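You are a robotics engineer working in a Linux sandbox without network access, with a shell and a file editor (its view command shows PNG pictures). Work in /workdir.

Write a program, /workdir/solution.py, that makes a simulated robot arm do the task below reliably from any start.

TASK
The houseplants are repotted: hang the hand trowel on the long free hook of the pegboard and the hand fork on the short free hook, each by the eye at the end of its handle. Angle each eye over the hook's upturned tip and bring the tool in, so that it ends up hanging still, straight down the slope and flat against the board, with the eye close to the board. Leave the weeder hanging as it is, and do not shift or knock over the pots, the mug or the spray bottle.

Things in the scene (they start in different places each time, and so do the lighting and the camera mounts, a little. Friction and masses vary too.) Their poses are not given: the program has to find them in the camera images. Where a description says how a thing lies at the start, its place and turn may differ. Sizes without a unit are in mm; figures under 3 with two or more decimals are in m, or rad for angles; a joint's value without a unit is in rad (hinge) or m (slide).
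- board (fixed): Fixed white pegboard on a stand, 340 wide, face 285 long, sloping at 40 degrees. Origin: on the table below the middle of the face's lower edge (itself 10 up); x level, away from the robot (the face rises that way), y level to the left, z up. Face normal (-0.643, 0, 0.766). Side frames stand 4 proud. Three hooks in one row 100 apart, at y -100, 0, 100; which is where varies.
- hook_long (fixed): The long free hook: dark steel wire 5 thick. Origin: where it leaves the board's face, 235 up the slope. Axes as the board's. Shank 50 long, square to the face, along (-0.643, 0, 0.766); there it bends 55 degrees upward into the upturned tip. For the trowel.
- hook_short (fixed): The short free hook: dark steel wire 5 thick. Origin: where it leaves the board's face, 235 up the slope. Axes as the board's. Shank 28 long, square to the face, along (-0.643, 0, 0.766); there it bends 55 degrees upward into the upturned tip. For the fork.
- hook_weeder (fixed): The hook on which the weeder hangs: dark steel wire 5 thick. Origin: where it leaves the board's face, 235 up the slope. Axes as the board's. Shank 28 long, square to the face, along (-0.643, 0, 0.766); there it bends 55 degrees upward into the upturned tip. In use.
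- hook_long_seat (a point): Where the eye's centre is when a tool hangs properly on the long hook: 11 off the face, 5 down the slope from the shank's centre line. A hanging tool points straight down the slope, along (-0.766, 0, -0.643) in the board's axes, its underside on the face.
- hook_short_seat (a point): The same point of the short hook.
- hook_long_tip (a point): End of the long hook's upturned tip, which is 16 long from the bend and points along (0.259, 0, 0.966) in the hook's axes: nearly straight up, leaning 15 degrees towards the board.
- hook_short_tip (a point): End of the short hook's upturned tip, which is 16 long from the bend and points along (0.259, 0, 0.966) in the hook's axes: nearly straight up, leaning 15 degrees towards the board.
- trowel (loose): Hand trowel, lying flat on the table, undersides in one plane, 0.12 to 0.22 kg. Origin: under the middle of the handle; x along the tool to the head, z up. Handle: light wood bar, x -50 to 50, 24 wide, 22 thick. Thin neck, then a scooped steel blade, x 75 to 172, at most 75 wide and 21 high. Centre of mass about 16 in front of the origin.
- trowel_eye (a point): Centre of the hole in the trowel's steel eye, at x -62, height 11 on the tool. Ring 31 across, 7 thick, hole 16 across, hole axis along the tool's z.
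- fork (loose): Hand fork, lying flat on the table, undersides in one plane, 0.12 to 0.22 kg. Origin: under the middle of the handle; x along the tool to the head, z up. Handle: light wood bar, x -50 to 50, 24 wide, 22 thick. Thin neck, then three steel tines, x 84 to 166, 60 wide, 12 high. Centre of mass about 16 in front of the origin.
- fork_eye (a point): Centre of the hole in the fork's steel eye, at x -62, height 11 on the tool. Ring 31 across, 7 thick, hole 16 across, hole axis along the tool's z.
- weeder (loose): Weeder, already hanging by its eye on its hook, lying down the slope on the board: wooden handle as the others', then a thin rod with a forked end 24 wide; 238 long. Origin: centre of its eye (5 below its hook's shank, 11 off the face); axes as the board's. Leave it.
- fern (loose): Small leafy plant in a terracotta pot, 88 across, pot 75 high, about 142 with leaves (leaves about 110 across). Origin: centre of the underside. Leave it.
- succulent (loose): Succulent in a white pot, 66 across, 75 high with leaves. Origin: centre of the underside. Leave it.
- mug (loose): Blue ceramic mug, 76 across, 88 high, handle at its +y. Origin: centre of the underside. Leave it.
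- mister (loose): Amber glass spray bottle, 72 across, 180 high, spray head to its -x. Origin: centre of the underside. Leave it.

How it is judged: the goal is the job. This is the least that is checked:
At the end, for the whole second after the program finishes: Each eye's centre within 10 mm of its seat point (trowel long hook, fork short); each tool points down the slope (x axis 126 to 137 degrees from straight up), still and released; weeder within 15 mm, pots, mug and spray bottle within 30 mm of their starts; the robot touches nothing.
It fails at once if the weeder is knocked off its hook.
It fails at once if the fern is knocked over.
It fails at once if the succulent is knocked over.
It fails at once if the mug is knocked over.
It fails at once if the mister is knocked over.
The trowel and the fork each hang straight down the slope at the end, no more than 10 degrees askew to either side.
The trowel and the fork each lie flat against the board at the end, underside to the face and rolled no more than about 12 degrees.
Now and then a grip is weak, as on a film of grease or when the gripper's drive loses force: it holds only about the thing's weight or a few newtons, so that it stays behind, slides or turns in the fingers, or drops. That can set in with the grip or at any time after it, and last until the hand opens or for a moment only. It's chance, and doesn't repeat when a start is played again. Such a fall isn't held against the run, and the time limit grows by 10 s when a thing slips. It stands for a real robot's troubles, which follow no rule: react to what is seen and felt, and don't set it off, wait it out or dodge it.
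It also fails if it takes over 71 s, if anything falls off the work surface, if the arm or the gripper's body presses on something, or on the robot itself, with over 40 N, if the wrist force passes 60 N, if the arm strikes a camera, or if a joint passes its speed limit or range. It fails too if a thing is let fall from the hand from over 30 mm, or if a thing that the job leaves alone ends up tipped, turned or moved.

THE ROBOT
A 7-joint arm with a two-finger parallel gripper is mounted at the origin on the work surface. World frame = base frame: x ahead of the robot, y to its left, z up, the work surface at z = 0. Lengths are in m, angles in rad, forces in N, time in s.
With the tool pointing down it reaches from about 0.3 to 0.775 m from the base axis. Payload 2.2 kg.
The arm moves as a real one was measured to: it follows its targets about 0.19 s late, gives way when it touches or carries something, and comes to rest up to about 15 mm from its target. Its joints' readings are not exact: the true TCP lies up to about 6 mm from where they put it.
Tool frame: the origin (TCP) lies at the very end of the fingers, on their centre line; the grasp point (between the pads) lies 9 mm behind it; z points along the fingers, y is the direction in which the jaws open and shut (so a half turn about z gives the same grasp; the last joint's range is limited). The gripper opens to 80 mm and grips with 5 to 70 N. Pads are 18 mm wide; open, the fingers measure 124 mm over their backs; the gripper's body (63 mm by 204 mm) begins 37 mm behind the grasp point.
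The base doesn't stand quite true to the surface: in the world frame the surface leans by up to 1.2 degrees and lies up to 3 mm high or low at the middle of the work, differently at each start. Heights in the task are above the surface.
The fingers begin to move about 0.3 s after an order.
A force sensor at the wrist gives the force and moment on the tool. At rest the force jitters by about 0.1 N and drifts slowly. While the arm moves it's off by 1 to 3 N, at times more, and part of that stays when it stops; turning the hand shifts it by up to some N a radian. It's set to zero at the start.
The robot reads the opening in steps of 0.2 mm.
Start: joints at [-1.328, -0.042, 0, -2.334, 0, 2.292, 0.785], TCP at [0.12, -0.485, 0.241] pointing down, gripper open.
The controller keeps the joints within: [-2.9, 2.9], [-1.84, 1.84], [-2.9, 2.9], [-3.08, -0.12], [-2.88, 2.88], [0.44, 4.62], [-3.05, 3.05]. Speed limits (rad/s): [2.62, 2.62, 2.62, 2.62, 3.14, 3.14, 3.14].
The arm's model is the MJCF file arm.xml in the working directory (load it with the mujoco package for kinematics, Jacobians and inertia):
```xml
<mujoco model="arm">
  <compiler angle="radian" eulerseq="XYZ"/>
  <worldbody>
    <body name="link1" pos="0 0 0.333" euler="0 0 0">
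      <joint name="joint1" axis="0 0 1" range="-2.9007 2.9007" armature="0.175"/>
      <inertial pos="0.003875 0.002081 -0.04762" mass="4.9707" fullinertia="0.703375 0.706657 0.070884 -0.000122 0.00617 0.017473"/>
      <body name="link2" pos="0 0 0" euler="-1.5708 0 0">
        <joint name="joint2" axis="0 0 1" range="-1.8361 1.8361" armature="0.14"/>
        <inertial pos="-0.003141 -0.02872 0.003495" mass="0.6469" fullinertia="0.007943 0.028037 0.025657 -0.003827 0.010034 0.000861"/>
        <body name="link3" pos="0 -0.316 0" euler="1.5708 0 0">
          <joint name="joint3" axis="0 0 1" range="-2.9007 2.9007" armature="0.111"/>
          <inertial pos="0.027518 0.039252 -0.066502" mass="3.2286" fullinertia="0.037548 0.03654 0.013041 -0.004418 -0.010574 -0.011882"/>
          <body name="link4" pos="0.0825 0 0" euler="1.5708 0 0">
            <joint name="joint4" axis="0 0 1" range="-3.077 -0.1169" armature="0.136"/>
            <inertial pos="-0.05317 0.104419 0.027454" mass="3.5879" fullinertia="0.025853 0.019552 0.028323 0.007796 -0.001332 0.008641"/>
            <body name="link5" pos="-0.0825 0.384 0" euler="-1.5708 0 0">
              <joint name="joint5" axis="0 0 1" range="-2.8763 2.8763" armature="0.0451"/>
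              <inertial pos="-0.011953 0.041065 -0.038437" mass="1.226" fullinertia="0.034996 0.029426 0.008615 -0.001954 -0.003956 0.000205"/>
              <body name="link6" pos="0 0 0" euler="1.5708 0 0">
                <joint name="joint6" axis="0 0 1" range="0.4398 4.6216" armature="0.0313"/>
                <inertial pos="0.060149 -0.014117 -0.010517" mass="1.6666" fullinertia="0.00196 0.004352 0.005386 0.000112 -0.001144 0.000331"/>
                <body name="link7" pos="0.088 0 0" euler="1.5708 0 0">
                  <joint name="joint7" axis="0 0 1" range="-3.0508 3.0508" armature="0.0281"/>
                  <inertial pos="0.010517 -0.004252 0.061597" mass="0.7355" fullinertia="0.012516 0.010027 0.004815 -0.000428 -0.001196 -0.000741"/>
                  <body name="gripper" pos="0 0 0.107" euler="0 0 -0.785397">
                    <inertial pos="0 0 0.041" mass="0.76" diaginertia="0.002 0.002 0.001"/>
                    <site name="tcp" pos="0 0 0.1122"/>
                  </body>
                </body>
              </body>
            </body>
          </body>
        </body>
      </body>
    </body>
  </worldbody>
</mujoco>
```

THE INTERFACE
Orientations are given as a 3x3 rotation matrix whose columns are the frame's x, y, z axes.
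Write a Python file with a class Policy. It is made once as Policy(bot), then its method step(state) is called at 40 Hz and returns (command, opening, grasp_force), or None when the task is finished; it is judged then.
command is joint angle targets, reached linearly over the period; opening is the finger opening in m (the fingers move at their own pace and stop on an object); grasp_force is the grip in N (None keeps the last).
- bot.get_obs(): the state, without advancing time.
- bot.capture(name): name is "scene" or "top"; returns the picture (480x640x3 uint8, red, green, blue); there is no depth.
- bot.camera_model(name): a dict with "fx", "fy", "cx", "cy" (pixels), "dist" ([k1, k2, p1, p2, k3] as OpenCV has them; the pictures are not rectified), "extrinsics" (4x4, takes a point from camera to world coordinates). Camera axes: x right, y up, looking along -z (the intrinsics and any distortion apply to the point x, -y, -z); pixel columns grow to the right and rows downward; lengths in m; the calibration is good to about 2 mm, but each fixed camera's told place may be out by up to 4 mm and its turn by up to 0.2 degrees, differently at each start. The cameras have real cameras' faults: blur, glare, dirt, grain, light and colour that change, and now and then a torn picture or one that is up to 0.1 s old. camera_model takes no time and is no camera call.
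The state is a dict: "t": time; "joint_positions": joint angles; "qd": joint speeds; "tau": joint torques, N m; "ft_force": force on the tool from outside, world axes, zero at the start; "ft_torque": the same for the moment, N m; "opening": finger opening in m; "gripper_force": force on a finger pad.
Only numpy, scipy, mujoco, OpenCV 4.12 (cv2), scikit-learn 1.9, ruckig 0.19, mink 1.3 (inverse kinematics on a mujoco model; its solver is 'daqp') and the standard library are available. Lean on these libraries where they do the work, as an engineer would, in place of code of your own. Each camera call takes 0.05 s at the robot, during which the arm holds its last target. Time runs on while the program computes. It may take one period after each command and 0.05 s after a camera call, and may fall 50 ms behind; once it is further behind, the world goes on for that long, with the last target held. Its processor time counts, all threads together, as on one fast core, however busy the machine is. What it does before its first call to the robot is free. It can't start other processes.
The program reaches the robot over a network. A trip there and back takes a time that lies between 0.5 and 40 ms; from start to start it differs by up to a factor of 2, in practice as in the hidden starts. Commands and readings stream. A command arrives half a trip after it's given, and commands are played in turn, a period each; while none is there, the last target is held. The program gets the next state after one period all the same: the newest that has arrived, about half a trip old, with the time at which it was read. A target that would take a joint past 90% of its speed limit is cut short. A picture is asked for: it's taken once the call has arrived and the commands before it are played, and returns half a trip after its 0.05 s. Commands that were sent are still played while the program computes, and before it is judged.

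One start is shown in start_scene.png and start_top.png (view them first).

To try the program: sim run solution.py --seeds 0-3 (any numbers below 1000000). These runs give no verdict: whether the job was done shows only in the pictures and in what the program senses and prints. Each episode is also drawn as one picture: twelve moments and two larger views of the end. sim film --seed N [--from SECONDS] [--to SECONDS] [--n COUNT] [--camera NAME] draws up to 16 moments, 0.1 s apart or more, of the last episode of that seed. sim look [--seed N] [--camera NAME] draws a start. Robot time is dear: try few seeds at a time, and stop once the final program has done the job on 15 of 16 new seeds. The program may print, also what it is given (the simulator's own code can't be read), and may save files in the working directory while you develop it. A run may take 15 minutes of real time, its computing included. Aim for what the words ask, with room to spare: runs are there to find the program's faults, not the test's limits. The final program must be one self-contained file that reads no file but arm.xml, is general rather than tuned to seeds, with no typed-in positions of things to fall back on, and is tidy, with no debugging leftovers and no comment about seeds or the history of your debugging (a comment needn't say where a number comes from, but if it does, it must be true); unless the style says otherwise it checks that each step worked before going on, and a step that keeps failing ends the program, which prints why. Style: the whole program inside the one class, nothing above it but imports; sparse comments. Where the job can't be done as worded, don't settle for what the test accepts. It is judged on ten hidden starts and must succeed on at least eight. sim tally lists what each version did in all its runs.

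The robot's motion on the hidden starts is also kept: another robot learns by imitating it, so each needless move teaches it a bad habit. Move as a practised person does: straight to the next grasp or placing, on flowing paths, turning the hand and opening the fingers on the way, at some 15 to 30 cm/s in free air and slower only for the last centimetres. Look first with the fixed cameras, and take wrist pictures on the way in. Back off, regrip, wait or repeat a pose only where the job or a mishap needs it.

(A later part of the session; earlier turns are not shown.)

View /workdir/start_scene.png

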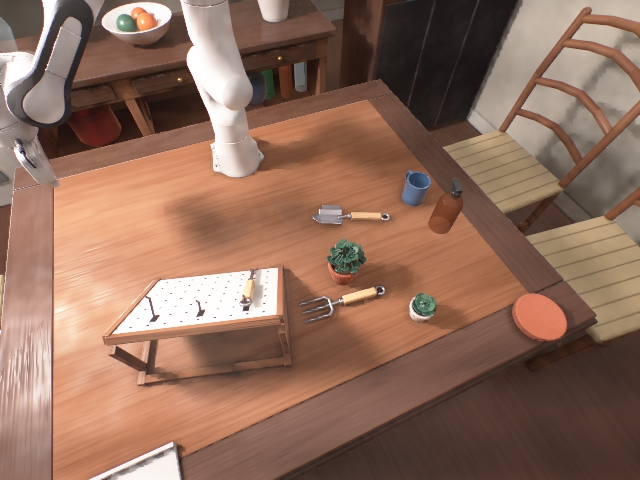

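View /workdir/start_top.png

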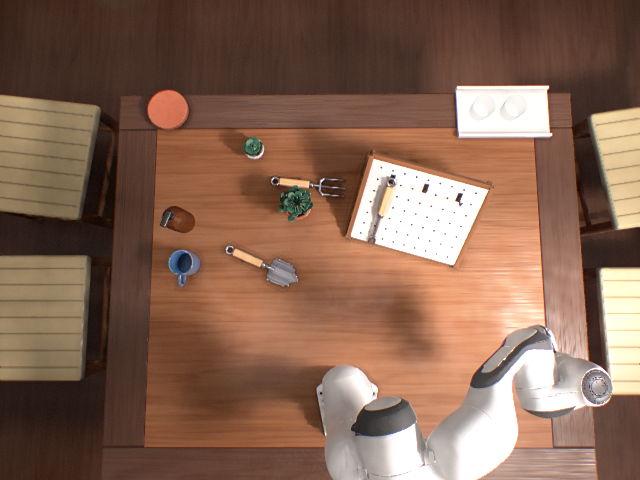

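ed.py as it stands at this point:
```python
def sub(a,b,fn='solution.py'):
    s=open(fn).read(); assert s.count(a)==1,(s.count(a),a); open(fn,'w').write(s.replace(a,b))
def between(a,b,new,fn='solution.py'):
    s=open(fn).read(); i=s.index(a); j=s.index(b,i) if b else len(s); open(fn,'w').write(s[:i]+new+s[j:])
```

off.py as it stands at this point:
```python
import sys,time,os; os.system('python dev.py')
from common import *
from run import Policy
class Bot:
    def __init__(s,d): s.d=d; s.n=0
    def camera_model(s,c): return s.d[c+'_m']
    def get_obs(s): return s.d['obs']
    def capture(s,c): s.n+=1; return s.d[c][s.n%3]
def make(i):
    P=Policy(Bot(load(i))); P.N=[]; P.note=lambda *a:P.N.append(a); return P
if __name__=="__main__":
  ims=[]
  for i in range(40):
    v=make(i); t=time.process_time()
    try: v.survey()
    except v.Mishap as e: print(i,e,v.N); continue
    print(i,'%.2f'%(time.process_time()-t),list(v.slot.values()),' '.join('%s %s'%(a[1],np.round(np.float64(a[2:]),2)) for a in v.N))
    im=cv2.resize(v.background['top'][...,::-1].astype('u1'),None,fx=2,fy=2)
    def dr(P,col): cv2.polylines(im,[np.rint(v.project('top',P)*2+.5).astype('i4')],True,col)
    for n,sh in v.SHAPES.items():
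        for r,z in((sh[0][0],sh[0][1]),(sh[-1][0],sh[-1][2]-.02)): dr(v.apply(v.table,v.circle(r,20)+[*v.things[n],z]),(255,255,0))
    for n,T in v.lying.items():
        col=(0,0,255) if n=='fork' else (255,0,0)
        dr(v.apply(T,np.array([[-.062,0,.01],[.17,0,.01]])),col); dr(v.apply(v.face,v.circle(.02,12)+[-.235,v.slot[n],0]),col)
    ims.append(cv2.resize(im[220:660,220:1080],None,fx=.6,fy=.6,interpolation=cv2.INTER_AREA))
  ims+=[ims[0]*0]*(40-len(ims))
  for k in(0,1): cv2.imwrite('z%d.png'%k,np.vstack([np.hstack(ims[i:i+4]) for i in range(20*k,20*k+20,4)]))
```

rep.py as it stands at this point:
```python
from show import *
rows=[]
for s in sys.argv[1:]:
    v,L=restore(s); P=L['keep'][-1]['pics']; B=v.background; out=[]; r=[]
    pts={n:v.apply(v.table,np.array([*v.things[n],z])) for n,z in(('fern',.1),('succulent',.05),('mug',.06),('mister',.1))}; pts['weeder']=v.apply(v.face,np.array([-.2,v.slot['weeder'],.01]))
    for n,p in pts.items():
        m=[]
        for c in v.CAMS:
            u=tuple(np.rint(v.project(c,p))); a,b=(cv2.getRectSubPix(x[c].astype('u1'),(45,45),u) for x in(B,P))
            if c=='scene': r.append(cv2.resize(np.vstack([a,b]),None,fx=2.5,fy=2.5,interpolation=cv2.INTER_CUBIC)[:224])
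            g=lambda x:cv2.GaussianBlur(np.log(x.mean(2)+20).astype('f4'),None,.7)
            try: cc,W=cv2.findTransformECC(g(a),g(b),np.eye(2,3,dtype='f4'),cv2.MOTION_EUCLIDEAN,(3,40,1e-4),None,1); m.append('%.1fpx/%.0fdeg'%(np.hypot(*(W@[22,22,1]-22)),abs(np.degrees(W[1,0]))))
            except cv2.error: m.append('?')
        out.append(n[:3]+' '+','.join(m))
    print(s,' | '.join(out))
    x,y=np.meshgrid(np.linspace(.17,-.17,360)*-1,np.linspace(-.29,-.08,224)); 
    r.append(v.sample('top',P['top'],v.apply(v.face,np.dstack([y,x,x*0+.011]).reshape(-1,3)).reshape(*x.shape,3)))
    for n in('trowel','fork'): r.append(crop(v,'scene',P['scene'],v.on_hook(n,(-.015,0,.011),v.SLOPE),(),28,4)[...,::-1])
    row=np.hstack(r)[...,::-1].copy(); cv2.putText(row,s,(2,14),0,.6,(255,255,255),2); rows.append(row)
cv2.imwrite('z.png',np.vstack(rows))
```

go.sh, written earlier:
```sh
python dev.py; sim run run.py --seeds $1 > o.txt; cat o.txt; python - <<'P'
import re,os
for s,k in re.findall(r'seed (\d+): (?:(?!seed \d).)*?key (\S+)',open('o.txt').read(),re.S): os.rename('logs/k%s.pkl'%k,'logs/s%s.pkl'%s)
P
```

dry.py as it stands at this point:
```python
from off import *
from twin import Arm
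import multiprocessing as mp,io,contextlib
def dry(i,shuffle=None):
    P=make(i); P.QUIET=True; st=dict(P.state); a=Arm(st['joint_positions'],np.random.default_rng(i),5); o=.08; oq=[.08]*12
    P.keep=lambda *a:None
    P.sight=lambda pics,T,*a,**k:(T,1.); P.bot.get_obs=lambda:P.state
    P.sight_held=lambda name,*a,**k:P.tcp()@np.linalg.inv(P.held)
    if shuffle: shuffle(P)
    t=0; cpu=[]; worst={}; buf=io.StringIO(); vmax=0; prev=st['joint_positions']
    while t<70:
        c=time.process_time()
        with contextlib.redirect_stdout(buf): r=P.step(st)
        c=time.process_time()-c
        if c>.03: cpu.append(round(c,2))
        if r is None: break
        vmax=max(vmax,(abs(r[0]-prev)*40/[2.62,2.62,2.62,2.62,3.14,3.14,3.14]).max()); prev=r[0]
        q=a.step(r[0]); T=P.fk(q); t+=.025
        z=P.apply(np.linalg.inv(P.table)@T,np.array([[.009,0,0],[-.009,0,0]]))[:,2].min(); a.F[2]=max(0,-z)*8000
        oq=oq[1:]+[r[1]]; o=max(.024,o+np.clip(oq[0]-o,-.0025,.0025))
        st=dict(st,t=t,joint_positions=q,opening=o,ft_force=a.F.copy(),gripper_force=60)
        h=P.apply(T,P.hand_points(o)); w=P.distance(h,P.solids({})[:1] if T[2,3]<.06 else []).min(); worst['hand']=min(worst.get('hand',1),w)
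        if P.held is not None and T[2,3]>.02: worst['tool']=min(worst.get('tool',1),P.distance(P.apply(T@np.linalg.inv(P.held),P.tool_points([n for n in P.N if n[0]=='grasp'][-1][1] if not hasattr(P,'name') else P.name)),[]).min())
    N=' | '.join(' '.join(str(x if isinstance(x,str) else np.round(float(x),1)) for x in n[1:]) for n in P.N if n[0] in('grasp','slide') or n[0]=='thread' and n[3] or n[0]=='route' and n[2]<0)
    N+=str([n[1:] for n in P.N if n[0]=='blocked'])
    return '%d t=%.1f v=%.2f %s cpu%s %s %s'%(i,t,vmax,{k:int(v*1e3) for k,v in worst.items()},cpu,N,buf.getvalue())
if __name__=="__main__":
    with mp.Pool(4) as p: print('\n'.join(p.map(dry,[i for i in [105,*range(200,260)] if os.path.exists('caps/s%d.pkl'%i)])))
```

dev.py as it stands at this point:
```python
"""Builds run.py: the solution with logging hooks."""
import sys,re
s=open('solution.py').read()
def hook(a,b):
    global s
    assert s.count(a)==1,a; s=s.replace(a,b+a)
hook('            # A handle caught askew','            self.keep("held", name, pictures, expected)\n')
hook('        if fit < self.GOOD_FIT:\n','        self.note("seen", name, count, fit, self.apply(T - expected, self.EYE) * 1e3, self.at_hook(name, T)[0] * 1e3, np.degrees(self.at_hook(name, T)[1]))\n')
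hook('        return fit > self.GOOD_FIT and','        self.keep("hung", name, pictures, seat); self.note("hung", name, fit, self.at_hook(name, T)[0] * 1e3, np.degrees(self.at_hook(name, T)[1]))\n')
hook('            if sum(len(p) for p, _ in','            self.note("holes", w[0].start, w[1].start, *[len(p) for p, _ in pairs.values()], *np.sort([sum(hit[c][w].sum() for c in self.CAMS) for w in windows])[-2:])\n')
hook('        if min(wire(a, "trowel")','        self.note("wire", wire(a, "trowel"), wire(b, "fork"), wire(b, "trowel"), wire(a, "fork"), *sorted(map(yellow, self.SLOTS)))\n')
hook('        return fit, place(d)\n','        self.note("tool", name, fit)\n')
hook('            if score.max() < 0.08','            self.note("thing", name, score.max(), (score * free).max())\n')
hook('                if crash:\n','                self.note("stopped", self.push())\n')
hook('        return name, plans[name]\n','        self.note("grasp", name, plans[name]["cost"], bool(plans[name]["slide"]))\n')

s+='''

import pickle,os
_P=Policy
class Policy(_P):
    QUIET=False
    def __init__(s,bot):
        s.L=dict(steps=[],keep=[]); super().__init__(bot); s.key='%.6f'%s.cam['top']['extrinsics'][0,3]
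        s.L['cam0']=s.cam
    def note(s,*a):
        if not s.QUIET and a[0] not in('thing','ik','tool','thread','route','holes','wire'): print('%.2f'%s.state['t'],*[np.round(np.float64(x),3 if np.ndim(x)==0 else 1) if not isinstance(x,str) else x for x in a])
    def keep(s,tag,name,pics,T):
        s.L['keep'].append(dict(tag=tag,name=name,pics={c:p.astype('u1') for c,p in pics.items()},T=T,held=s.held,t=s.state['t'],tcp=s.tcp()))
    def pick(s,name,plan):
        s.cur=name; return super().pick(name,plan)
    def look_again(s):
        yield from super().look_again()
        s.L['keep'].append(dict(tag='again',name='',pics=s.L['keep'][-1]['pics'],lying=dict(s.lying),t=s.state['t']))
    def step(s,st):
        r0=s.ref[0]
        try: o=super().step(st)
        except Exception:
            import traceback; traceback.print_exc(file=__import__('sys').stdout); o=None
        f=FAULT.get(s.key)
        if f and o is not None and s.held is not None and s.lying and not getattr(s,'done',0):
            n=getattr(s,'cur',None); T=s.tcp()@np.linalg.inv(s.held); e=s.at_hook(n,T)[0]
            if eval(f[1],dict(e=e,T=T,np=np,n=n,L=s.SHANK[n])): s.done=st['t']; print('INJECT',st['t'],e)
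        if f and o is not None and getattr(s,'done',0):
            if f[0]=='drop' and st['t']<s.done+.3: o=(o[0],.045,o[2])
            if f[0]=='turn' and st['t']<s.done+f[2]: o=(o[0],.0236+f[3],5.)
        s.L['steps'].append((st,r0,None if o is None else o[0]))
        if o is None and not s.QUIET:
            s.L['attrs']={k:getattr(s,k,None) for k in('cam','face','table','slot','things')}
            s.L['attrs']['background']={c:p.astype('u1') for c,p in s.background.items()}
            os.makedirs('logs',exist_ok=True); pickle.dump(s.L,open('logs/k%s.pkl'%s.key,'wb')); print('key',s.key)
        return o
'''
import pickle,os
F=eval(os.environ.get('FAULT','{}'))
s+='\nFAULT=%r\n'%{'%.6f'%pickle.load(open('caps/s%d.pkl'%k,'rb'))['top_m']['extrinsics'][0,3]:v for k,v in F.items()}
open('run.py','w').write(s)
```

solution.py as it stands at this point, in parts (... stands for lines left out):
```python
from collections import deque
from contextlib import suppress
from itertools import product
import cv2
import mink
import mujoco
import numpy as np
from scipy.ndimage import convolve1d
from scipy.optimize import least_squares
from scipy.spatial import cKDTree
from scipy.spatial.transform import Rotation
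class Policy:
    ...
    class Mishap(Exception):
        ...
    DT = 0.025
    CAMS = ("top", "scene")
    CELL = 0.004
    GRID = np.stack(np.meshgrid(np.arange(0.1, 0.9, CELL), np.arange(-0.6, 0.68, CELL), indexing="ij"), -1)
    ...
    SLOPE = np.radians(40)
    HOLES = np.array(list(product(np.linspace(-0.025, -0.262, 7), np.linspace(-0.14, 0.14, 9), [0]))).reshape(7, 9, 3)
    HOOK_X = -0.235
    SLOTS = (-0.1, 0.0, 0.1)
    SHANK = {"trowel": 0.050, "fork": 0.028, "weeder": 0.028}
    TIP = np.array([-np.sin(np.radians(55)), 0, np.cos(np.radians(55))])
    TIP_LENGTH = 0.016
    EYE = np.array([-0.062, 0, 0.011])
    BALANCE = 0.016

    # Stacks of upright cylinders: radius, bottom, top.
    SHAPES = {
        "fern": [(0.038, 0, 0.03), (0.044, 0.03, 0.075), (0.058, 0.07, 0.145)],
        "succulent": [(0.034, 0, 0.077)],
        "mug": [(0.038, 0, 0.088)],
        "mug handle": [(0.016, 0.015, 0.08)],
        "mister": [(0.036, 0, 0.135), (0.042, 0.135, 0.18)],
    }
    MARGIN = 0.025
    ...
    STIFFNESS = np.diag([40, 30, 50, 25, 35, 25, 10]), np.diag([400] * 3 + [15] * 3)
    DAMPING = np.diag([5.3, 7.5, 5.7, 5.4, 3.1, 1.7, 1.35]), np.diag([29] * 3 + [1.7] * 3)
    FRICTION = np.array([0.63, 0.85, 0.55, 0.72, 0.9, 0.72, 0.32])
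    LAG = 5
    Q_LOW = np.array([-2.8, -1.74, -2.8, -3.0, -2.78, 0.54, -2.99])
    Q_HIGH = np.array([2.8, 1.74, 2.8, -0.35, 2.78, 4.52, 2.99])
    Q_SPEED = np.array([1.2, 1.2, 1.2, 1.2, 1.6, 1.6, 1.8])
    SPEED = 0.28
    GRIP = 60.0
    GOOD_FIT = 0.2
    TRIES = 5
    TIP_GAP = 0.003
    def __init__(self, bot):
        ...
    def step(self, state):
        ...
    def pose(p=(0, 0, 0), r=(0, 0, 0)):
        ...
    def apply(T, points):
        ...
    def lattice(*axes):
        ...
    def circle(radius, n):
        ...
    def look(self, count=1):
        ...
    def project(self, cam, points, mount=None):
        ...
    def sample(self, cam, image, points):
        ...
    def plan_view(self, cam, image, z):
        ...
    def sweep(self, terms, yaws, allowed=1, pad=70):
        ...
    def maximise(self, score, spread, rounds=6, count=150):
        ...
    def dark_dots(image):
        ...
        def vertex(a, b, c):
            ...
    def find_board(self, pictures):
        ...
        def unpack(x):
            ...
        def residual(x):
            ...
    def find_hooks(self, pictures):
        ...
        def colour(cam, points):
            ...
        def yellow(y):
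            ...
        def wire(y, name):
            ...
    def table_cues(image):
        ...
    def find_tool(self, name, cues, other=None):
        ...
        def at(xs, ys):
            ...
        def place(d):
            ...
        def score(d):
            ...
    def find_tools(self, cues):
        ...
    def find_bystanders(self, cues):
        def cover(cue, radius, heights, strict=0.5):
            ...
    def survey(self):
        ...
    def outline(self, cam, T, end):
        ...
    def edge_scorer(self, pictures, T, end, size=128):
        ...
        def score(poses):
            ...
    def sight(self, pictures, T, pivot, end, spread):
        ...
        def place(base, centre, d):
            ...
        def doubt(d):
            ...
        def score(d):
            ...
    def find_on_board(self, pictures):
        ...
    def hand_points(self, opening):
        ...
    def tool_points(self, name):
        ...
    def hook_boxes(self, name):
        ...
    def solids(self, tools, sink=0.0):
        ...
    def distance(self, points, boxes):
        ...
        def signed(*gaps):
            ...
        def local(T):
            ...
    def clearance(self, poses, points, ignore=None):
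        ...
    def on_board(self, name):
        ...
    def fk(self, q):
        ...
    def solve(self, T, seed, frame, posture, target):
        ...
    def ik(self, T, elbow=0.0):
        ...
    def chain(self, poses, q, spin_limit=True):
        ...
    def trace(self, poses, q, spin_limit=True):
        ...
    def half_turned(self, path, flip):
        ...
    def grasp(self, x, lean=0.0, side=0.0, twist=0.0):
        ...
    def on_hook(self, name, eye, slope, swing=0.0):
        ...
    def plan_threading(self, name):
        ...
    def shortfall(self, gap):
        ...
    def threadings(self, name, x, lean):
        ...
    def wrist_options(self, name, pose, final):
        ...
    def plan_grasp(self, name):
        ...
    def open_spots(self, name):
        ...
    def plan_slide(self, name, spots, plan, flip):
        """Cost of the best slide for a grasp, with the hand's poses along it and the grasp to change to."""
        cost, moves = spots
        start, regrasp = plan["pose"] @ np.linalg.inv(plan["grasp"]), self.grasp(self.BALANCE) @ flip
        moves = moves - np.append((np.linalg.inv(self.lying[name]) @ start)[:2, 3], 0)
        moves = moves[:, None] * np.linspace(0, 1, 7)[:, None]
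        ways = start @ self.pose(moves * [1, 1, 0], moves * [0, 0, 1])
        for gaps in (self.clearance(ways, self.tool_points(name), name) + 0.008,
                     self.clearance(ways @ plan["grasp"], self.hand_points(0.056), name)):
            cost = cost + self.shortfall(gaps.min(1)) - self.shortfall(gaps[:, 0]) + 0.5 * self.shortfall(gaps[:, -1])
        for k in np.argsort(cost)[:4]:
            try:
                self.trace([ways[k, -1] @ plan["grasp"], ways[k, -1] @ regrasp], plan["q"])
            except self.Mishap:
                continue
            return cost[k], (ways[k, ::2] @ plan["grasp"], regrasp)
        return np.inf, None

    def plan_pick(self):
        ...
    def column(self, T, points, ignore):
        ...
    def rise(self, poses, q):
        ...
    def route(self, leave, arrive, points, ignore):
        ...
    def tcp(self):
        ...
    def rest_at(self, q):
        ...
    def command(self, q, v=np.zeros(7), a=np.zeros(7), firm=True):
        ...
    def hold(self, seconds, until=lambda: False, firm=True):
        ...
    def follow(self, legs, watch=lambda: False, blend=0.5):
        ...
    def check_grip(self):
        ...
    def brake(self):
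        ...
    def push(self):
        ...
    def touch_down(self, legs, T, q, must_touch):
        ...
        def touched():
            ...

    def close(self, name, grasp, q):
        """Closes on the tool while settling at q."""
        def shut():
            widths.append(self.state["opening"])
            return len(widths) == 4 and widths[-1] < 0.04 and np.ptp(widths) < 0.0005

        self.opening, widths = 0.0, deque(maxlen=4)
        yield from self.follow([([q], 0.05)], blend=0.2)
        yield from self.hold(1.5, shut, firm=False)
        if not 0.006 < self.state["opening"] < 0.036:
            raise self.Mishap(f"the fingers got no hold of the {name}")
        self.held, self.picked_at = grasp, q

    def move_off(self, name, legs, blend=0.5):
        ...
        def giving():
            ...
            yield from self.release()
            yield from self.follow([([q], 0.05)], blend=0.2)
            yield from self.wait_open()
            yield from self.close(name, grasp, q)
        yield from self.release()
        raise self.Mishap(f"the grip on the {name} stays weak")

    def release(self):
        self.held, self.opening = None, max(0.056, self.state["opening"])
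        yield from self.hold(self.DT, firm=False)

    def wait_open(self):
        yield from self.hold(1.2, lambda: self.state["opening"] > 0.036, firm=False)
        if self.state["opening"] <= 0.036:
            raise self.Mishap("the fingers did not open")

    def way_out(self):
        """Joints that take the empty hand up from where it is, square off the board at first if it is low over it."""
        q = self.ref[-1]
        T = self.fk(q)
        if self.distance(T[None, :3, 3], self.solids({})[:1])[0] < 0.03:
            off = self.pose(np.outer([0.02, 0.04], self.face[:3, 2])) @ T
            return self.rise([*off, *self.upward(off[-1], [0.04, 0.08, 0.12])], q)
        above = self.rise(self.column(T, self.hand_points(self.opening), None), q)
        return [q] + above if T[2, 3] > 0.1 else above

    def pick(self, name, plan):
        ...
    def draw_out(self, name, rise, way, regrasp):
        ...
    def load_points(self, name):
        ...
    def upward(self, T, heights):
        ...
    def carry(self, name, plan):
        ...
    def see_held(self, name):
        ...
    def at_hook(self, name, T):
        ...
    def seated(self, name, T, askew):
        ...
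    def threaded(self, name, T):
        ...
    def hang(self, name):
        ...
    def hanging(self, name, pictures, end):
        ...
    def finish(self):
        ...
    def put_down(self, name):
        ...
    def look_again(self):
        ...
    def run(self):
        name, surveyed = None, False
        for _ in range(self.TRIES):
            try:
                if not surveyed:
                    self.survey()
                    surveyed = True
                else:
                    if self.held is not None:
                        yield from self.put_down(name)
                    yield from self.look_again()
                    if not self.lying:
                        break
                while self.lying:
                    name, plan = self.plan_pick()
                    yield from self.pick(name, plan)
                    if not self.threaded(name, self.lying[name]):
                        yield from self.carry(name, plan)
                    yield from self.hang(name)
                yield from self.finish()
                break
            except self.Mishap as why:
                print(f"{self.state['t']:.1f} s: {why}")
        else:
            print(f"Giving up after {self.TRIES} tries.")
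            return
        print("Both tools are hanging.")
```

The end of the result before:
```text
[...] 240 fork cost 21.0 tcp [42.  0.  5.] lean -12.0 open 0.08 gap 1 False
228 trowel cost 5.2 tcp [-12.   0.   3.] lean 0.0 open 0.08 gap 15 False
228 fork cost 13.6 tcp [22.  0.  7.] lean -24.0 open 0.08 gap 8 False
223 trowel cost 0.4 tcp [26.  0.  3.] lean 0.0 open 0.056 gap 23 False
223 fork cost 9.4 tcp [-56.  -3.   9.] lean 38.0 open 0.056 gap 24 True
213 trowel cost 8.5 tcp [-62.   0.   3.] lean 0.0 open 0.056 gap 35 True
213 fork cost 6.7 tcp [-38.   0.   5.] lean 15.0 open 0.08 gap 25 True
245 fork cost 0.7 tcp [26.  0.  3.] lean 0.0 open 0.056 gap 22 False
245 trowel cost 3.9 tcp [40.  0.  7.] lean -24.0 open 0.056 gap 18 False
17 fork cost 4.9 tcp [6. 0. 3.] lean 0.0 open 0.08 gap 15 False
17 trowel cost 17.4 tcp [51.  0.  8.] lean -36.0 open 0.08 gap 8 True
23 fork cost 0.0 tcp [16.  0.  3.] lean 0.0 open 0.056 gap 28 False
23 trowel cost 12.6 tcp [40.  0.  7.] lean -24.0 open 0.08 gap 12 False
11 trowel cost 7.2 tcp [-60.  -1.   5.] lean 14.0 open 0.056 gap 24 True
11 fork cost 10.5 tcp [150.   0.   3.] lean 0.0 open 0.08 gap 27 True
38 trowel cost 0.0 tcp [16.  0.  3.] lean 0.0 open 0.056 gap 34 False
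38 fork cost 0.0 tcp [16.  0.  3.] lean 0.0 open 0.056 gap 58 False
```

```bash
cd /workdir && export OMP_NUM_THREADS=1 && python - <<'P'
from ed import sub,between
sub('''widths[-1] < 0.04 and np.ptp''','''widths[-1] < widest and np.ptp''')
sub('''        self.opening, widths = 0.0, deque(maxlen=4)
''','''        self.opening, widths = 0.0, deque(maxlen=4)
        widest = 0.07 if grasp[0, 3] > self.TINES else 0.036
''')
sub('''self.state["opening"] < 0.036:
            raise self.Mishap(f"the fingers got''','''self.state["opening"] < widest:
            raise self.Mishap(f"the fingers got''')
sub("x > 0.1\n","x > self.TINES\n")
sub("    BALANCE = 0.016\n","    BALANCE = 0.016\n    TINES = 0.084\n")
between("    def release(self):","    def way_out",'''    def release(self):
        self.held = None
        self.opening = self.opening or (0.056 if self.state["opening"] < 0.04 else 0.08)
        yield from self.hold(self.DT, firm=False)

    def wait_open(self):
        enough = 0.036 if self.opening < 0.07 else 0.072
        yield from self.hold(1.2, lambda: self.state["opening"] > enough, firm=False)
        if self.state["opening"] <= enough:
            raise self.Mishap("the fingers did not open")

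''')
sub('''        for k in np.argsort(cost)[:4]:
''','''        halfway = ways[:, -1] @ (plan["grasp"] + regrasp) / 2
        cost += 0.5 * self.shortfall(self.clearance(halfway, self.hand_points(plan["opening"]), name))
        for k in np.argsort(cost)[:4]:
''')
s=open('dry.py').read()
s=s.replace("worst['hand']=min(worst.get('hand',1),w)","\n        if w<worst.get('hand',1): worst['hand']=w; worst['t']=t/1e3; worst['z']=T[2,3]; worst['held']=(P.held is not None)/1e3; worst['pt']=P.distance(h,P.solids({})[:1] if T[2,3]<.06 else []).argmin()/1e3+1e-6")
s=s.replace("o=max(.024,","o=max(.06 if getattr(P,'gx',0)>.084 else .024,")
s=s.replace("    if shuffle","    cl=P.close\n    def close(n,g,q): P.gx=g[0,3]; return cl(n,g,q)\n    P.close=close\n    if shuffle")
s=s.replace("[105,*range(200,260)]","(list(map(int,sys.argv[1:])) or [*range(40),105,*range(200,260)])")
open('dry.py','w').write(s)
P
python dry.py | grep -v '^$' | cut -c1-200 > dry.txt; grep -c "Both tools" dry.txt; grep -v "\[\] Both tools are hanging" dry.txt; grep -E "'hand': (-|[0-9],)|v=0.9|v=1|'tool': (-|[0-9]\})" dry.txt; grep -E "^(256|11) " dry.txt
```

```text
100
13 t=22.9 v=0.63 {'hand': 19, 't': 16, 'z': 42, 'held': 1, 'pt': 27, 'tool': 3} cpu[0.91, 0.07] fork 0.0 0.0 | trowel 0.7 0.0[] Both tools are hanging.
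14 t=25.4 v=0.59 {'hand': 17, 't': 6, 'z': 55, 'held': 1, 'pt': 25, 'tool': 7} cpu[0.81, 0.03, 0.1] fork 0.9 0.0 | trowel 0.9 0.0[] Both tools are hanging.
17 t=28.0 v=0.84 {'hand': 4, 't': 16, 'z': 5, 'held': 0, 'pt': 25, 'tool': 17} cpu[0.83, 0.21, 0.03] fork 4.9 0.0 | trowel 17.4 1.0[] Both tools are hanging.
23 t=23.0 v=0.69 {'hand': 8, 't': 12, 'z': 13, 'held': 0, 'pt': 10, 'tool': 9} cpu[1.24, 0.03, 0.33] fork 0.0 0.0 | trowel 12.6 0.0[] Both tools are hanging.
38 t=22.7 v=0.67 {'hand': 5, 't': 5, 'z': 30, 'held': 1, 'pt': 25, 'tool': 9} cpu[0.83, 0.04, 0.11, 0.03] trowel 0.0 0.0 | fork 0.0 0.0[] Both tools are hanging.
211 t=25.2 v=0.63 {'hand': 26, 't': 16, 'z': 22, 'held': 0, 'pt': 0, 'tool': 7} cpu[0.71, 0.04, 0.08] fork 0.0 0.0 | trowel 0.3 0.0[] Both tools are hanging.
213 t=28.7 v=0.79 {'hand': 5, 't': 21, 'z': 2, 'held': 1, 'pt': 13, 'tool': 26} cpu[0.87, 0.22] trowel 8.5 1.0 | fork 6.7 1.0[] Both tools are hanging.
223 t=28.4 v=0.63 {'hand': -5, 't': 18, 'z': 11, 'held': 0, 'pt': 0, 'tool': 24} cpu[0.77, 0.2] trowel 0.4 0.0 | fork 14.8 1.0[] Both tools are hanging.
228 t=24.3 v=0.71 {'hand': -3, 't': 15, 'z': 22, 'held': 0, 'pt': 15, 'tool': 13} cpu[0.97, 0.27, 0.05] trowel 5.2 0.0 | fork 13.6 0.0[] Both tools are hanging.
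235 t=26.9 v=0.57 {'hand': 14, 't': 6, 'z': 45, 'held': 1, 'pt': 12, 'tool': 5} cpu[0.71, 0.11] trowel 0.0 0.0 | fork 0.0 0.0[] Both tools are hanging.
240 t=25.0 v=0.98 {'hand': 0, 't': 17, 'z': 3, 'held': 0, 'pt': 23, 'tool': 13} cpu[0.99, 0.27, 0.04] trowel 5.0 0.0 | fork 21.0 0.0[] Both tools are hanging.
241 t=23.3 v=0.68 {'hand': 18, 't': 13, 'z': 19, 'held': 0, 'pt': 25, 'tool': 9} cpu[0.95, 0.04, 0.12, 0.04] fork 0.0 0.0 | trowel 2.9 0.0[] Both tools are hanging.
245 t=25.6 v=0.98 {'hand': 17, 't': 17, 'z': 5, 'held': 1, 'pt': 23, 'tool': 21} cpu[1.03, 0.04, 0.15, 0.05] fork 0.7 0.0 | trowel 3.9 0.0[] Both tools are hanging.
11 t=32.8 v=0.59 {'hand': 20, 't': 4, 'z': 13, 'held': 0, 'pt': 1, 'tool': 43} cpu[1.22, 0.3, 0.03] trowel 7.2 1.0 | fork 10.5 1.0[] Both tools are hanging.
256 t=28.7 v=0.65 {'hand': 15, 't': 6, 'z': 37, 'held': 1, 'pt': 11, 'tool': 18} cpu[0.81, 0.2] trowel 4.3 0.0 | fork 10.5 1.0[] Both tools are hanging.
```

```bash
cd /workdir && export OMP_NUM_THREADS=1 && python - <<'P'
from ed import sub
sub('''        halfway = ways[:, -1] @ (plan["grasp"] + regrasp) / 2
        cost += 0.5 * self.shortfall(self.clearance(halfway, self.hand_points(plan["opening"]), name))
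''','''        shifting = ways[:, -1:] @ np.linspace(plan["grasp"], regrasp, 5)[1:-1]
        cost += self.shortfall(self.clearance(shifting, self.hand_points(plan["opening"]), name).min(1))
''')
s=open('dry.py').read()
s=s.replace("vmax=max(vmax,(abs(r[0]-prev)*40/[2.62,2.62,2.62,2.62,3.14,3.14,3.14]).max()); prev=r[0]","vv=abs(r[0]-prev)*40/[2.62,2.62,2.62,2.62,3.14,3.14,3.14]; vmax=max(vmax,vv.max()); prev=r[0]\n        if vv.max()>.8: buf.write('[t%.2f j%d %.2f ref %.2f]'%(t,vv.argmax()+1,vv.max(),abs(P.ref[-1]-P.ref[-2]).max()*40))")
open('dry.py','w').write(s)
P
python dry.py | grep -v '^$' | cut -c1-260 > dry.txt; grep -c "Both tools" dry.txt; grep -E "1\.0(\[| \|)|\[t" dry.txt
```

```text
100
1 t=31.8 v=0.75 {'hand': 17, 't': 20, 'z': 0, 'held': 0, 'pt': 24, 'tool': 58} cpu[1.0, 0.04, 0.22] fork 6.4 1.0 | trowel 7.5 1.0[] Both tools are hanging.
5 t=32.4 v=0.54 {'hand': 25, 't': 19, 'z': 87, 'held': 0, 'pt': 0, 'tool': 25} cpu[1.3, 0.27, 0.04] trowel 7.3 1.0 | fork 7.2 1.0[] Both tools are hanging.
7 t=22.9 v=0.82 {'hand': 16, 't': 15, 'z': 0, 'held': 0, 'pt': 12, 'tool': 44} cpu[0.77, 0.13] fork 1.3 0.0 | trowel 2.9 0.0[] [t12.98 j7 0.81 ref 0.92][t17.98 j2 0.82 ref 0.96]Both tools are hanging.
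8 t=27.3 v=0.67 {'hand': 22, 't': 17, 'z': 6, 'held': 1, 'pt': 12, 'tool': 23} cpu[1.12, 0.04, 0.37, 0.03] fork 0.0 0.0 | trowel 7.8 1.0[] Both tools are hanging.
10 t=28.0 v=0.67 {'hand': 20, 't': 20, 'z': 34, 'held': 1, 'pt': 0, 'tool': 18} cpu[0.92, 0.28, 0.03] fork 0.0 0.0 | trowel 6.8 1.0[] Both tools are hanging.
11 t=32.9 v=0.59 {'hand': 20, 't': 4, 'z': 13, 'held': 0, 'pt': 1, 'tool': 43} cpu[1.01, 0.17] trowel 7.3 1.0 | fork 10.5 1.0[] Both tools are hanging.
12 t=29.6 v=0.62 {'hand': 22, 't': 17, 'z': 48, 'held': 0, 'pt': 144, 'tool': 25} cpu[0.84, 0.23] fork 4.3 0.0 | trowel 7.0 1.0[] Both tools are hanging.
17 t=28.0 v=0.84 {'hand': 4, 't': 16, 'z': 5, 'held': 0, 'pt': 25, 'tool': 17} cpu[0.79, 0.18] fork 4.9 0.0 | trowel 17.4 1.0[] [t16.75 j2 0.84 ref 0.00]Both tools are hanging.
19 t=29.8 v=0.58 {'hand': 24, 't': 20, 'z': 3, 'held': 0, 'pt': 44, 'tool': 42} cpu[1.52, 0.31, 0.04] trowel 6.1 1.0 | fork 6.9 1.0[] Both tools are hanging.
20 t=26.9 v=0.65 {'hand': 18, 't': 14, 'z': 11, 'held': 0, 'pt': 9, 'tool': 19} cpu[0.95, 0.21] fork 3.8 0.0 | trowel 7.8 1.0[] Both tools are hanging.
27 t=25.7 v=0.82 {'hand': 17, 't': 15, 'z': 19, 'held': 0, 'pt': 24, 'tool': 21} cpu[1.18, 0.05, 0.03, 0.14, 0.06] trowel 1.4 0.0 | fork 1.9 0.0[] [t8.43 j2 0.82 ref 1.48]Both tools are hanging.
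29 t=28.7 v=0.58 {'hand': 26, 't': 15, 'z': 91, 'held': 0, 'pt': 14, 'tool': 33} cpu[1.05, 0.31, 0.03] trowel 0.0 0.0 | fork 5.6 1.0[] Both tools are hanging.
202 t=27.5 v=0.56 {'hand': 23, 't': 7, 'z': 39, 'held': 1, 'pt': 13, 'tool': 35} cpu[1.21, 0.03, 0.18] fork 0.7 0.0 | trowel 5.4 1.0[] Both tools are hanging.
204 t=25.8 v=0.59 {'hand': 22, 't': 14, 'z': 62, 'held': 0, 'pt': 146, 'tool': 32} cpu[0.81, 0.23] fork 0.7 0.0 | trowel 6.6 1.0[] Both tools are hanging.
213 t=28.9 v=0.79 {'hand': 23, 't': 9, 'z': 93, 'held': 1, 'pt': 12, 'tool': 21} cpu[1.43, 0.03, 0.3, 0.04] trowel 8.5 1.0 | fork 6.8 1.0[] Both tools are hanging.
220 t=27.5 v=0.62 {'hand': 21, 't': 15, 'z': 13, 'held': 0, 'pt': 15, 'tool': 18} cpu[0.88, 0.03, 0.24, 0.03] trowel 0.0 0.0 | fork 7.2 1.0[] Both tools are hanging.
222 t=26.3 v=0.79 {'hand': 19, 't': 4, 'z': 4, 'held': 0, 'pt': 150, 'tool': 24} cpu[1.07, 0.18] trowel 6.3 1.0 | fork 7.1 0.0[] Both tools are hanging.
223 t=25.8 v=0.80 {'hand': 0, 't': 16, 'z': -2, 'held': 0, 'pt': 12, 'tool': 24} cpu[0.91, 0.25] trowel 0.4 0.0 | fork 18.6 0.0[] [t12.63 j7 0.80 ref 0.74]Both tools are hanging.
226 t=26.7 v=0.61 {'hand': 16, 't': 5, 'z': 7, 'held': 0, 'pt': 32, 'tool': 20} cpu[0.97, 0.24, 0.04] trowel 7.7 0.0 | fork 6.8 1.0[] Both tools are hanging.
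230 t=26.4 v=0.71 {'hand': 22, 't': 13, 'z': 40, 'held': 0, 'pt': 11, 'tool': 43} cpu[1.19, 0.2, 0.03] fork 0.0 0.0 | trowel 6.9 1.0[] Both tools are hanging.
232 t=24.9 v=0.65 {'hand': 27, 't': 13, 'z': -3, 'held': 0, 'pt': 23, 'tool': 34} cpu[1.14, 0.21, 0.04] fork 0.0 0.0 | trowel 7.0 1.0[] Both tools are hanging.
239 t=27.1 v=0.59 {'hand': 23, 't': 18, 'z': 4, 'held': 0, 'pt': 44, 'tool': 37} cpu[0.99, 0.04, 0.34] trowel 0.3 0.0 | fork 7.4 1.0[] Both tools are hanging.
240 t=25.0 v=0.98 {'hand': 0, 't': 17, 'z': 3, 'held': 0, 'pt': 23, 'tool': 13} cpu[0.88, 0.03, 0.29, 0.05] trowel 5.0 0.0 | fork 21.0 0.0[] [t12.80 j7 0.85 ref 1.07][t14.88 j4 0.98 ref 0.32][t18.68 j4 0.90 ref 0.33][t20.00 j7 0.81 ref 1.80]Both tools are hang
244 t=29.1 v=0.63 {'hand': 25, 't': 15, 'z': 13, 'held': 0, 'pt': 103, 'tool': 25} cpu[0.81, 0.23, 0.03] fork 0.0 0.0 | trowel 7.1 1.0[] Both tools are hanging.
245 t=25.6 v=0.98 {'hand': 17, 't': 17, 'z': 5, 'held': 1, 'pt': 23, 'tool': 21} cpu[0.75, 0.1] fork 0.7 0.0 | trowel 3.9 0.0[] [t20.52 j5 0.98 ref 0.40][t20.55 j7 0.90 ref 0.37]Both tools are hanging.
246 t=25.7 v=0.60 {'hand': 17, 't': 4, 'z': 10, 'held': 0, 'pt': 1, 'tool': 21} cpu[0.84, 0.19] trowel 3.8 0.0 | fork 6.0 1.0[] Both tools are hanging.
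251 t=26.1 v=0.66 {'hand': 17, 't': 14, 'z': 14, 'held': 0, 'pt': 25, 'tool': 27} cpu[1.23, 0.04, 0.23] fork 0.0 0.0 | trowel 6.0 1.0[] Both tools are hanging.
253 t=26.8 v=0.62 {'hand': 16, 't': 18, 'z': 25, 'held': 1, 'pt': 89, 'tool': 29} cpu[0.95, 0.22] fork 1.6 0.0 | trowel 7.3 1.0[] Both tools are hanging.
256 t=28.7 v=0.65 {'hand': 15, 't': 6, 'z': 37, 'held': 1, 'pt': 11, 'tool': 18} cpu[0.86, 0.34, 0.04] trowel 4.3 0.0 | fork 10.5 1.0[] Both tools are hanging.
```

```bash
cd /workdir && export OMP_NUM_THREADS=1 && cat > dbg.py <<'P'
from off import *
for i in (223,228,17,240):
    v=make(i); v.survey(); n,p=v.plan_pick(); del v.lying[n]; v.hung.append(n)
    ps=v.plan_slide
    def f(name,spots,plan,flip):
        t=time.process_time(); r=ps(name,spots,plan,flip); G=plan['grasp']; print('  ',(G[:3,3]*1e3).round(),np.degrees(np.arcsin(G[0,2])).round(),'%.1f + %.1f'%(plan['cost'],r[0]),spots[0][[0,-1]].round(1),'%.3f'%(time.process_time()-t)); return r
    v.plan_slide=f; n,p=v.plan_pick(); print(i,n,p['cost'])
P
sed -i 's/slides >= 4/slides >= 16/' solution.py; python dbg.py
```

```text
   [-56.  -3.   9.] 38.0 7.1 + 17.9 [0.9 1.6] 0.018
   [-56.  -3.   9.] 38.0 8.2 + 18.0 [0.9 1.6] 0.019
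   [-58.  -2.   7.] 26.0 8.4 + 10.3 [0.9 1.6] 0.019
   [-58.  -2.   7.] 26.0 9.9 + 12.4 [0.9 1.6] 0.017
   [62.  0.  9.] 45.0 12.0 + 9.5 [0.9 1.6] 0.018
   [145.   0.   8.] -36.0 12.2 + 0.9 [0.9 1.6] 0.017
223 fork 13.074686248680155
   [-56.  -3.   9.] 38.0 8.3 + 61.4 [1.1 5.2] 0.021
   [-56.  -3.   9.] 38.0 9.2 + 58.8 [1.1 5.2] 0.020
   [54.  0.  5.] -12.0 13.0 + 2.1 [1.1 5.2] 0.019
   [-58.  -2.   7.] 26.0 13.2 + 44.3 [1.1 5.2] 0.019
228 fork 13.559790364898591
   [51.  0.  8.] -36.0 16.2 + 1.2 [1.2 2.5] 0.022
   [51.  0.  8.] -36.0 16.5 + 1.2 [1.2 2.5] 0.017
   [51.  0.  8.] -36.0 16.9 + 1.2 [1.2 2.5] 0.018
17 trowel 17.411277594858895
   [152.   0.   5.] 15.0 9.8 + 132.5 [ 2.2 28.3] 0.015
   [110.   0.   3.] 0.0 11.2 + 151.9 [ 2.2 28.3] 0.015
   [132.   0.   5.] 15.0 11.9 + 154.5 [ 2.2 28.3] 0.016
   [112.   0.   5.] 15.0 13.7 + 128.9 [ 2.2 28.3] 0.016
   [-62.   0.   3.] 0.0 16.4 + 10.9 [ 2.2 28.3] 0.018
   [54.  0.  5.] -12.0 18.2 + 112.6 [ 2.2 28.3] 0.016
   [56.  0.  3.] 0.0 19.1 + 109.2 [ 2.2 28.3] 0.015
   [-56.  -2.   9.] 43.0 19.4 + 45.9 [ 2.2 28.3] 0.020
   [54.  0.  5.] -12.0 20.1 + 107.2 [ 2.2 28.3] 0.016
   [-58.  -1.   7.] 29.0 20.6 + 40.4 [ 2.2 28.3] 0.018
240 fork 21.028756468160083
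```

```bash
cd /workdir && export OMP_NUM_THREADS=1 && sed -i 's/slides >= 16/slides >= 8/' solution.py && python - <<'P'
s=open('dev.py').read()
s=s.replace("hook('                if crash:","""hook('        if not 0.006 < self.state','        self.note("closed", self.state["opening"] * 1e3, self.state["gripper_force"])\\n')
hook('                if crash:""",1)
open('dev.py','w').write(s)
P
bash go.sh 105,223,256; python rep.py 105 223 256; sim tally | tail -1
```

View /workdir/z.png

```text
seed 105: ran (28.23 s, 0.85 s of it while the program computed)
  peaks (forces smoothed over 0.04 s; joint_speed as a share of its limit): {'wrist_N': 7.62, 'joint_speed': 0.4}
  printed:
    0.44 grasp trowel 0.0 0.0
    5.74 stopped [-2.6  0.2  7.4]
    6.52 closed 23.634 59.982
    10.10 seen trowel 1.0 0.302 [3.5 4.2 1.4] [-28.5  -4.2  71.8] [  0.1 -20.8  -0.2]
    12.95 seen trowel 1.0 0.267 [-2.3 -2.6  0.9] [ 2.5  3.6 12.7] [ 0.2  1.  -0.3]
    12.97 grasp fork 4.193 0.0
    18.05 stopped [-1.  -1.1  4.1]
    19.07 closed 23.634 59.993
    22.82 seen fork 1.0 0.263 [-2.3  7.5 -2.4] [-23.4  -3.   51.1] [  0.1 -21.9   0.3]
    25.15 seen fork 1.0 0.324 [-2.2 -1.   1.6] [ 2.3  3.3 13.9] [ 0.  -0.2  0.2]
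    26.80 hung trowel 0.312 [ 5.1  1.2 11.1] [-0.   0.2 -0.1]
    26.80 hung fork 0.342 [ 4.3  1.1 11.2] [-0.   0.   0.7]
    Both tools are hanging.
    key 0.342310
seed 223: ran (34.92 s, 0.9 s of it while the program computed)
  peaks (forces smoothed over 0.04 s; joint_speed as a share of its limit): {'wrist_N': 13.29, 'joint_speed': 0.43}
  printed:
    0.47 grasp trowel 0.421 0.0
    6.02 stopped [-2.5 -0.3  6. ]
    6.79 closed 23.634 59.837
    7.07 stopped [ 0.4 -0.1 -2.8]
    8.34 closed 23.634 59.937
    11.45 seen trowel 1.0 0.393 [-1.8  6.1 -2.3] [-24.5  -3.5  72.1] [  0.  -22.2   0.4]
    14.29 seen trowel 1.0 0.328 [-1.7 -1.5 -1.3] [ 4.9  1.3 11.5] [ 0. -0. -0.]
    14.32 grasp fork 13.075 1.0
    19.78 stopped [-1.1 -0.9  4.3]
    20.48 closed 55.692 59.984
    24.71 closed 23.634 59.956
    29.43 seen fork 1.0 0.38 [ 2.3  6.  -0.9] [-27.9  -7.9  47.3] [ -0.3 -22.6   1. ]
    31.50 stopped [-4.1  1.9  5.4]
    31.82 seen fork 1.0 0.359 [-0.4 -0.8 -1.8] [ 4.2  0.7 11.9] [ 0.   0.2 -0.5]
    33.48 hung trowel 0.314 [ 5.1  1.3 10.9] [-0.   0.2  1.6]
    33.48 hung fork 0.333 [ 5.7  1.3 10.9] [ 0.   0.6 -3.2]
    Both tools are hanging.
    key 0.309961
seed 256: ran (32.93 s, 1.02 s of it while the program computed)
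  peaks (forces smoothed over 0.04 s; joint_speed as a share of its limit): {'wrist_N': 9.13, 'joint_speed': 0.58}
  printed:
    0.46 grasp trowel 4.26 0.0
    6.19 stopped [-4.8 -2.1  7.4]
    7.22 closed 24.102 57.634
    10.15 seen trowel 1.0 0.329 [-9.   7.  -3.6] [-17.9   0.2  74.9] [  0.2 -20.3  -0.8]
    13.01 seen trowel 1.0 0.328 [-1.8 -0.8  3.1] [ 2.5  2.9 14.6] [ 0.1 -0.4  1.6]
    13.10 grasp fork 10.513 1.0
    17.91 stopped [-2.9 -4.6 10.4]
    18.61 closed 57.096 59.999
    23.03 closed 23.634 59.97
    27.32 seen fork 1.0 0.341 [ 1.7  4.7 -1.2] [-27.3  -2.3  48.3] [ -0.  -21.7   0.6]
    29.79 seen fork 1.0 0.326 [-2.4 -3.1 -1.2] [ 4.1  4.9 11. ] [ 0.1 -0.3  0.2]
    31.46 hung trowel 0.379 [ 5.9  0.9 10.1] [-0.   0.1 -0.4]
    31.46 hung fork 0.335 [ 6.9  1.1 10.3] [-0.   0.5  3. ]
    Both tools are hanging.
    key 0.318238
seed 105 drawn, picture: /workdir/pics/film_137_105.png
seed 223 drawn, picture: /workdir/pics/film_137_223.png
seed 256 drawn, picture: /workdir/pics/film_137_256.png
3 run
105 fer 1.1px/2deg,0.7px/3deg | suc 0.0px/1deg,6.7px/22deg | mug 0.0px/0deg,0.0px/0deg | mis 0.0px/0deg,0.1px/0deg | wee ?,?
223 fer 0.2px/0deg,0.3px/2deg | suc 0.0px/0deg,? | mug 0.0px/0deg,2.0px/4deg | mis 0.0px/0deg,0.4px/2deg | wee 0.2px/0deg,0.1px/1deg
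256 fer 0.6px/1deg,0.3px/1deg | suc 1.9px/3deg,0.0px/0deg | mug 0.1px/0deg,2.6px/1deg | mis 0.0px/0deg,0.0px/0deg | wee 0.2px/1deg,0.0px/0deg
The program as it stands hasn't run.
```

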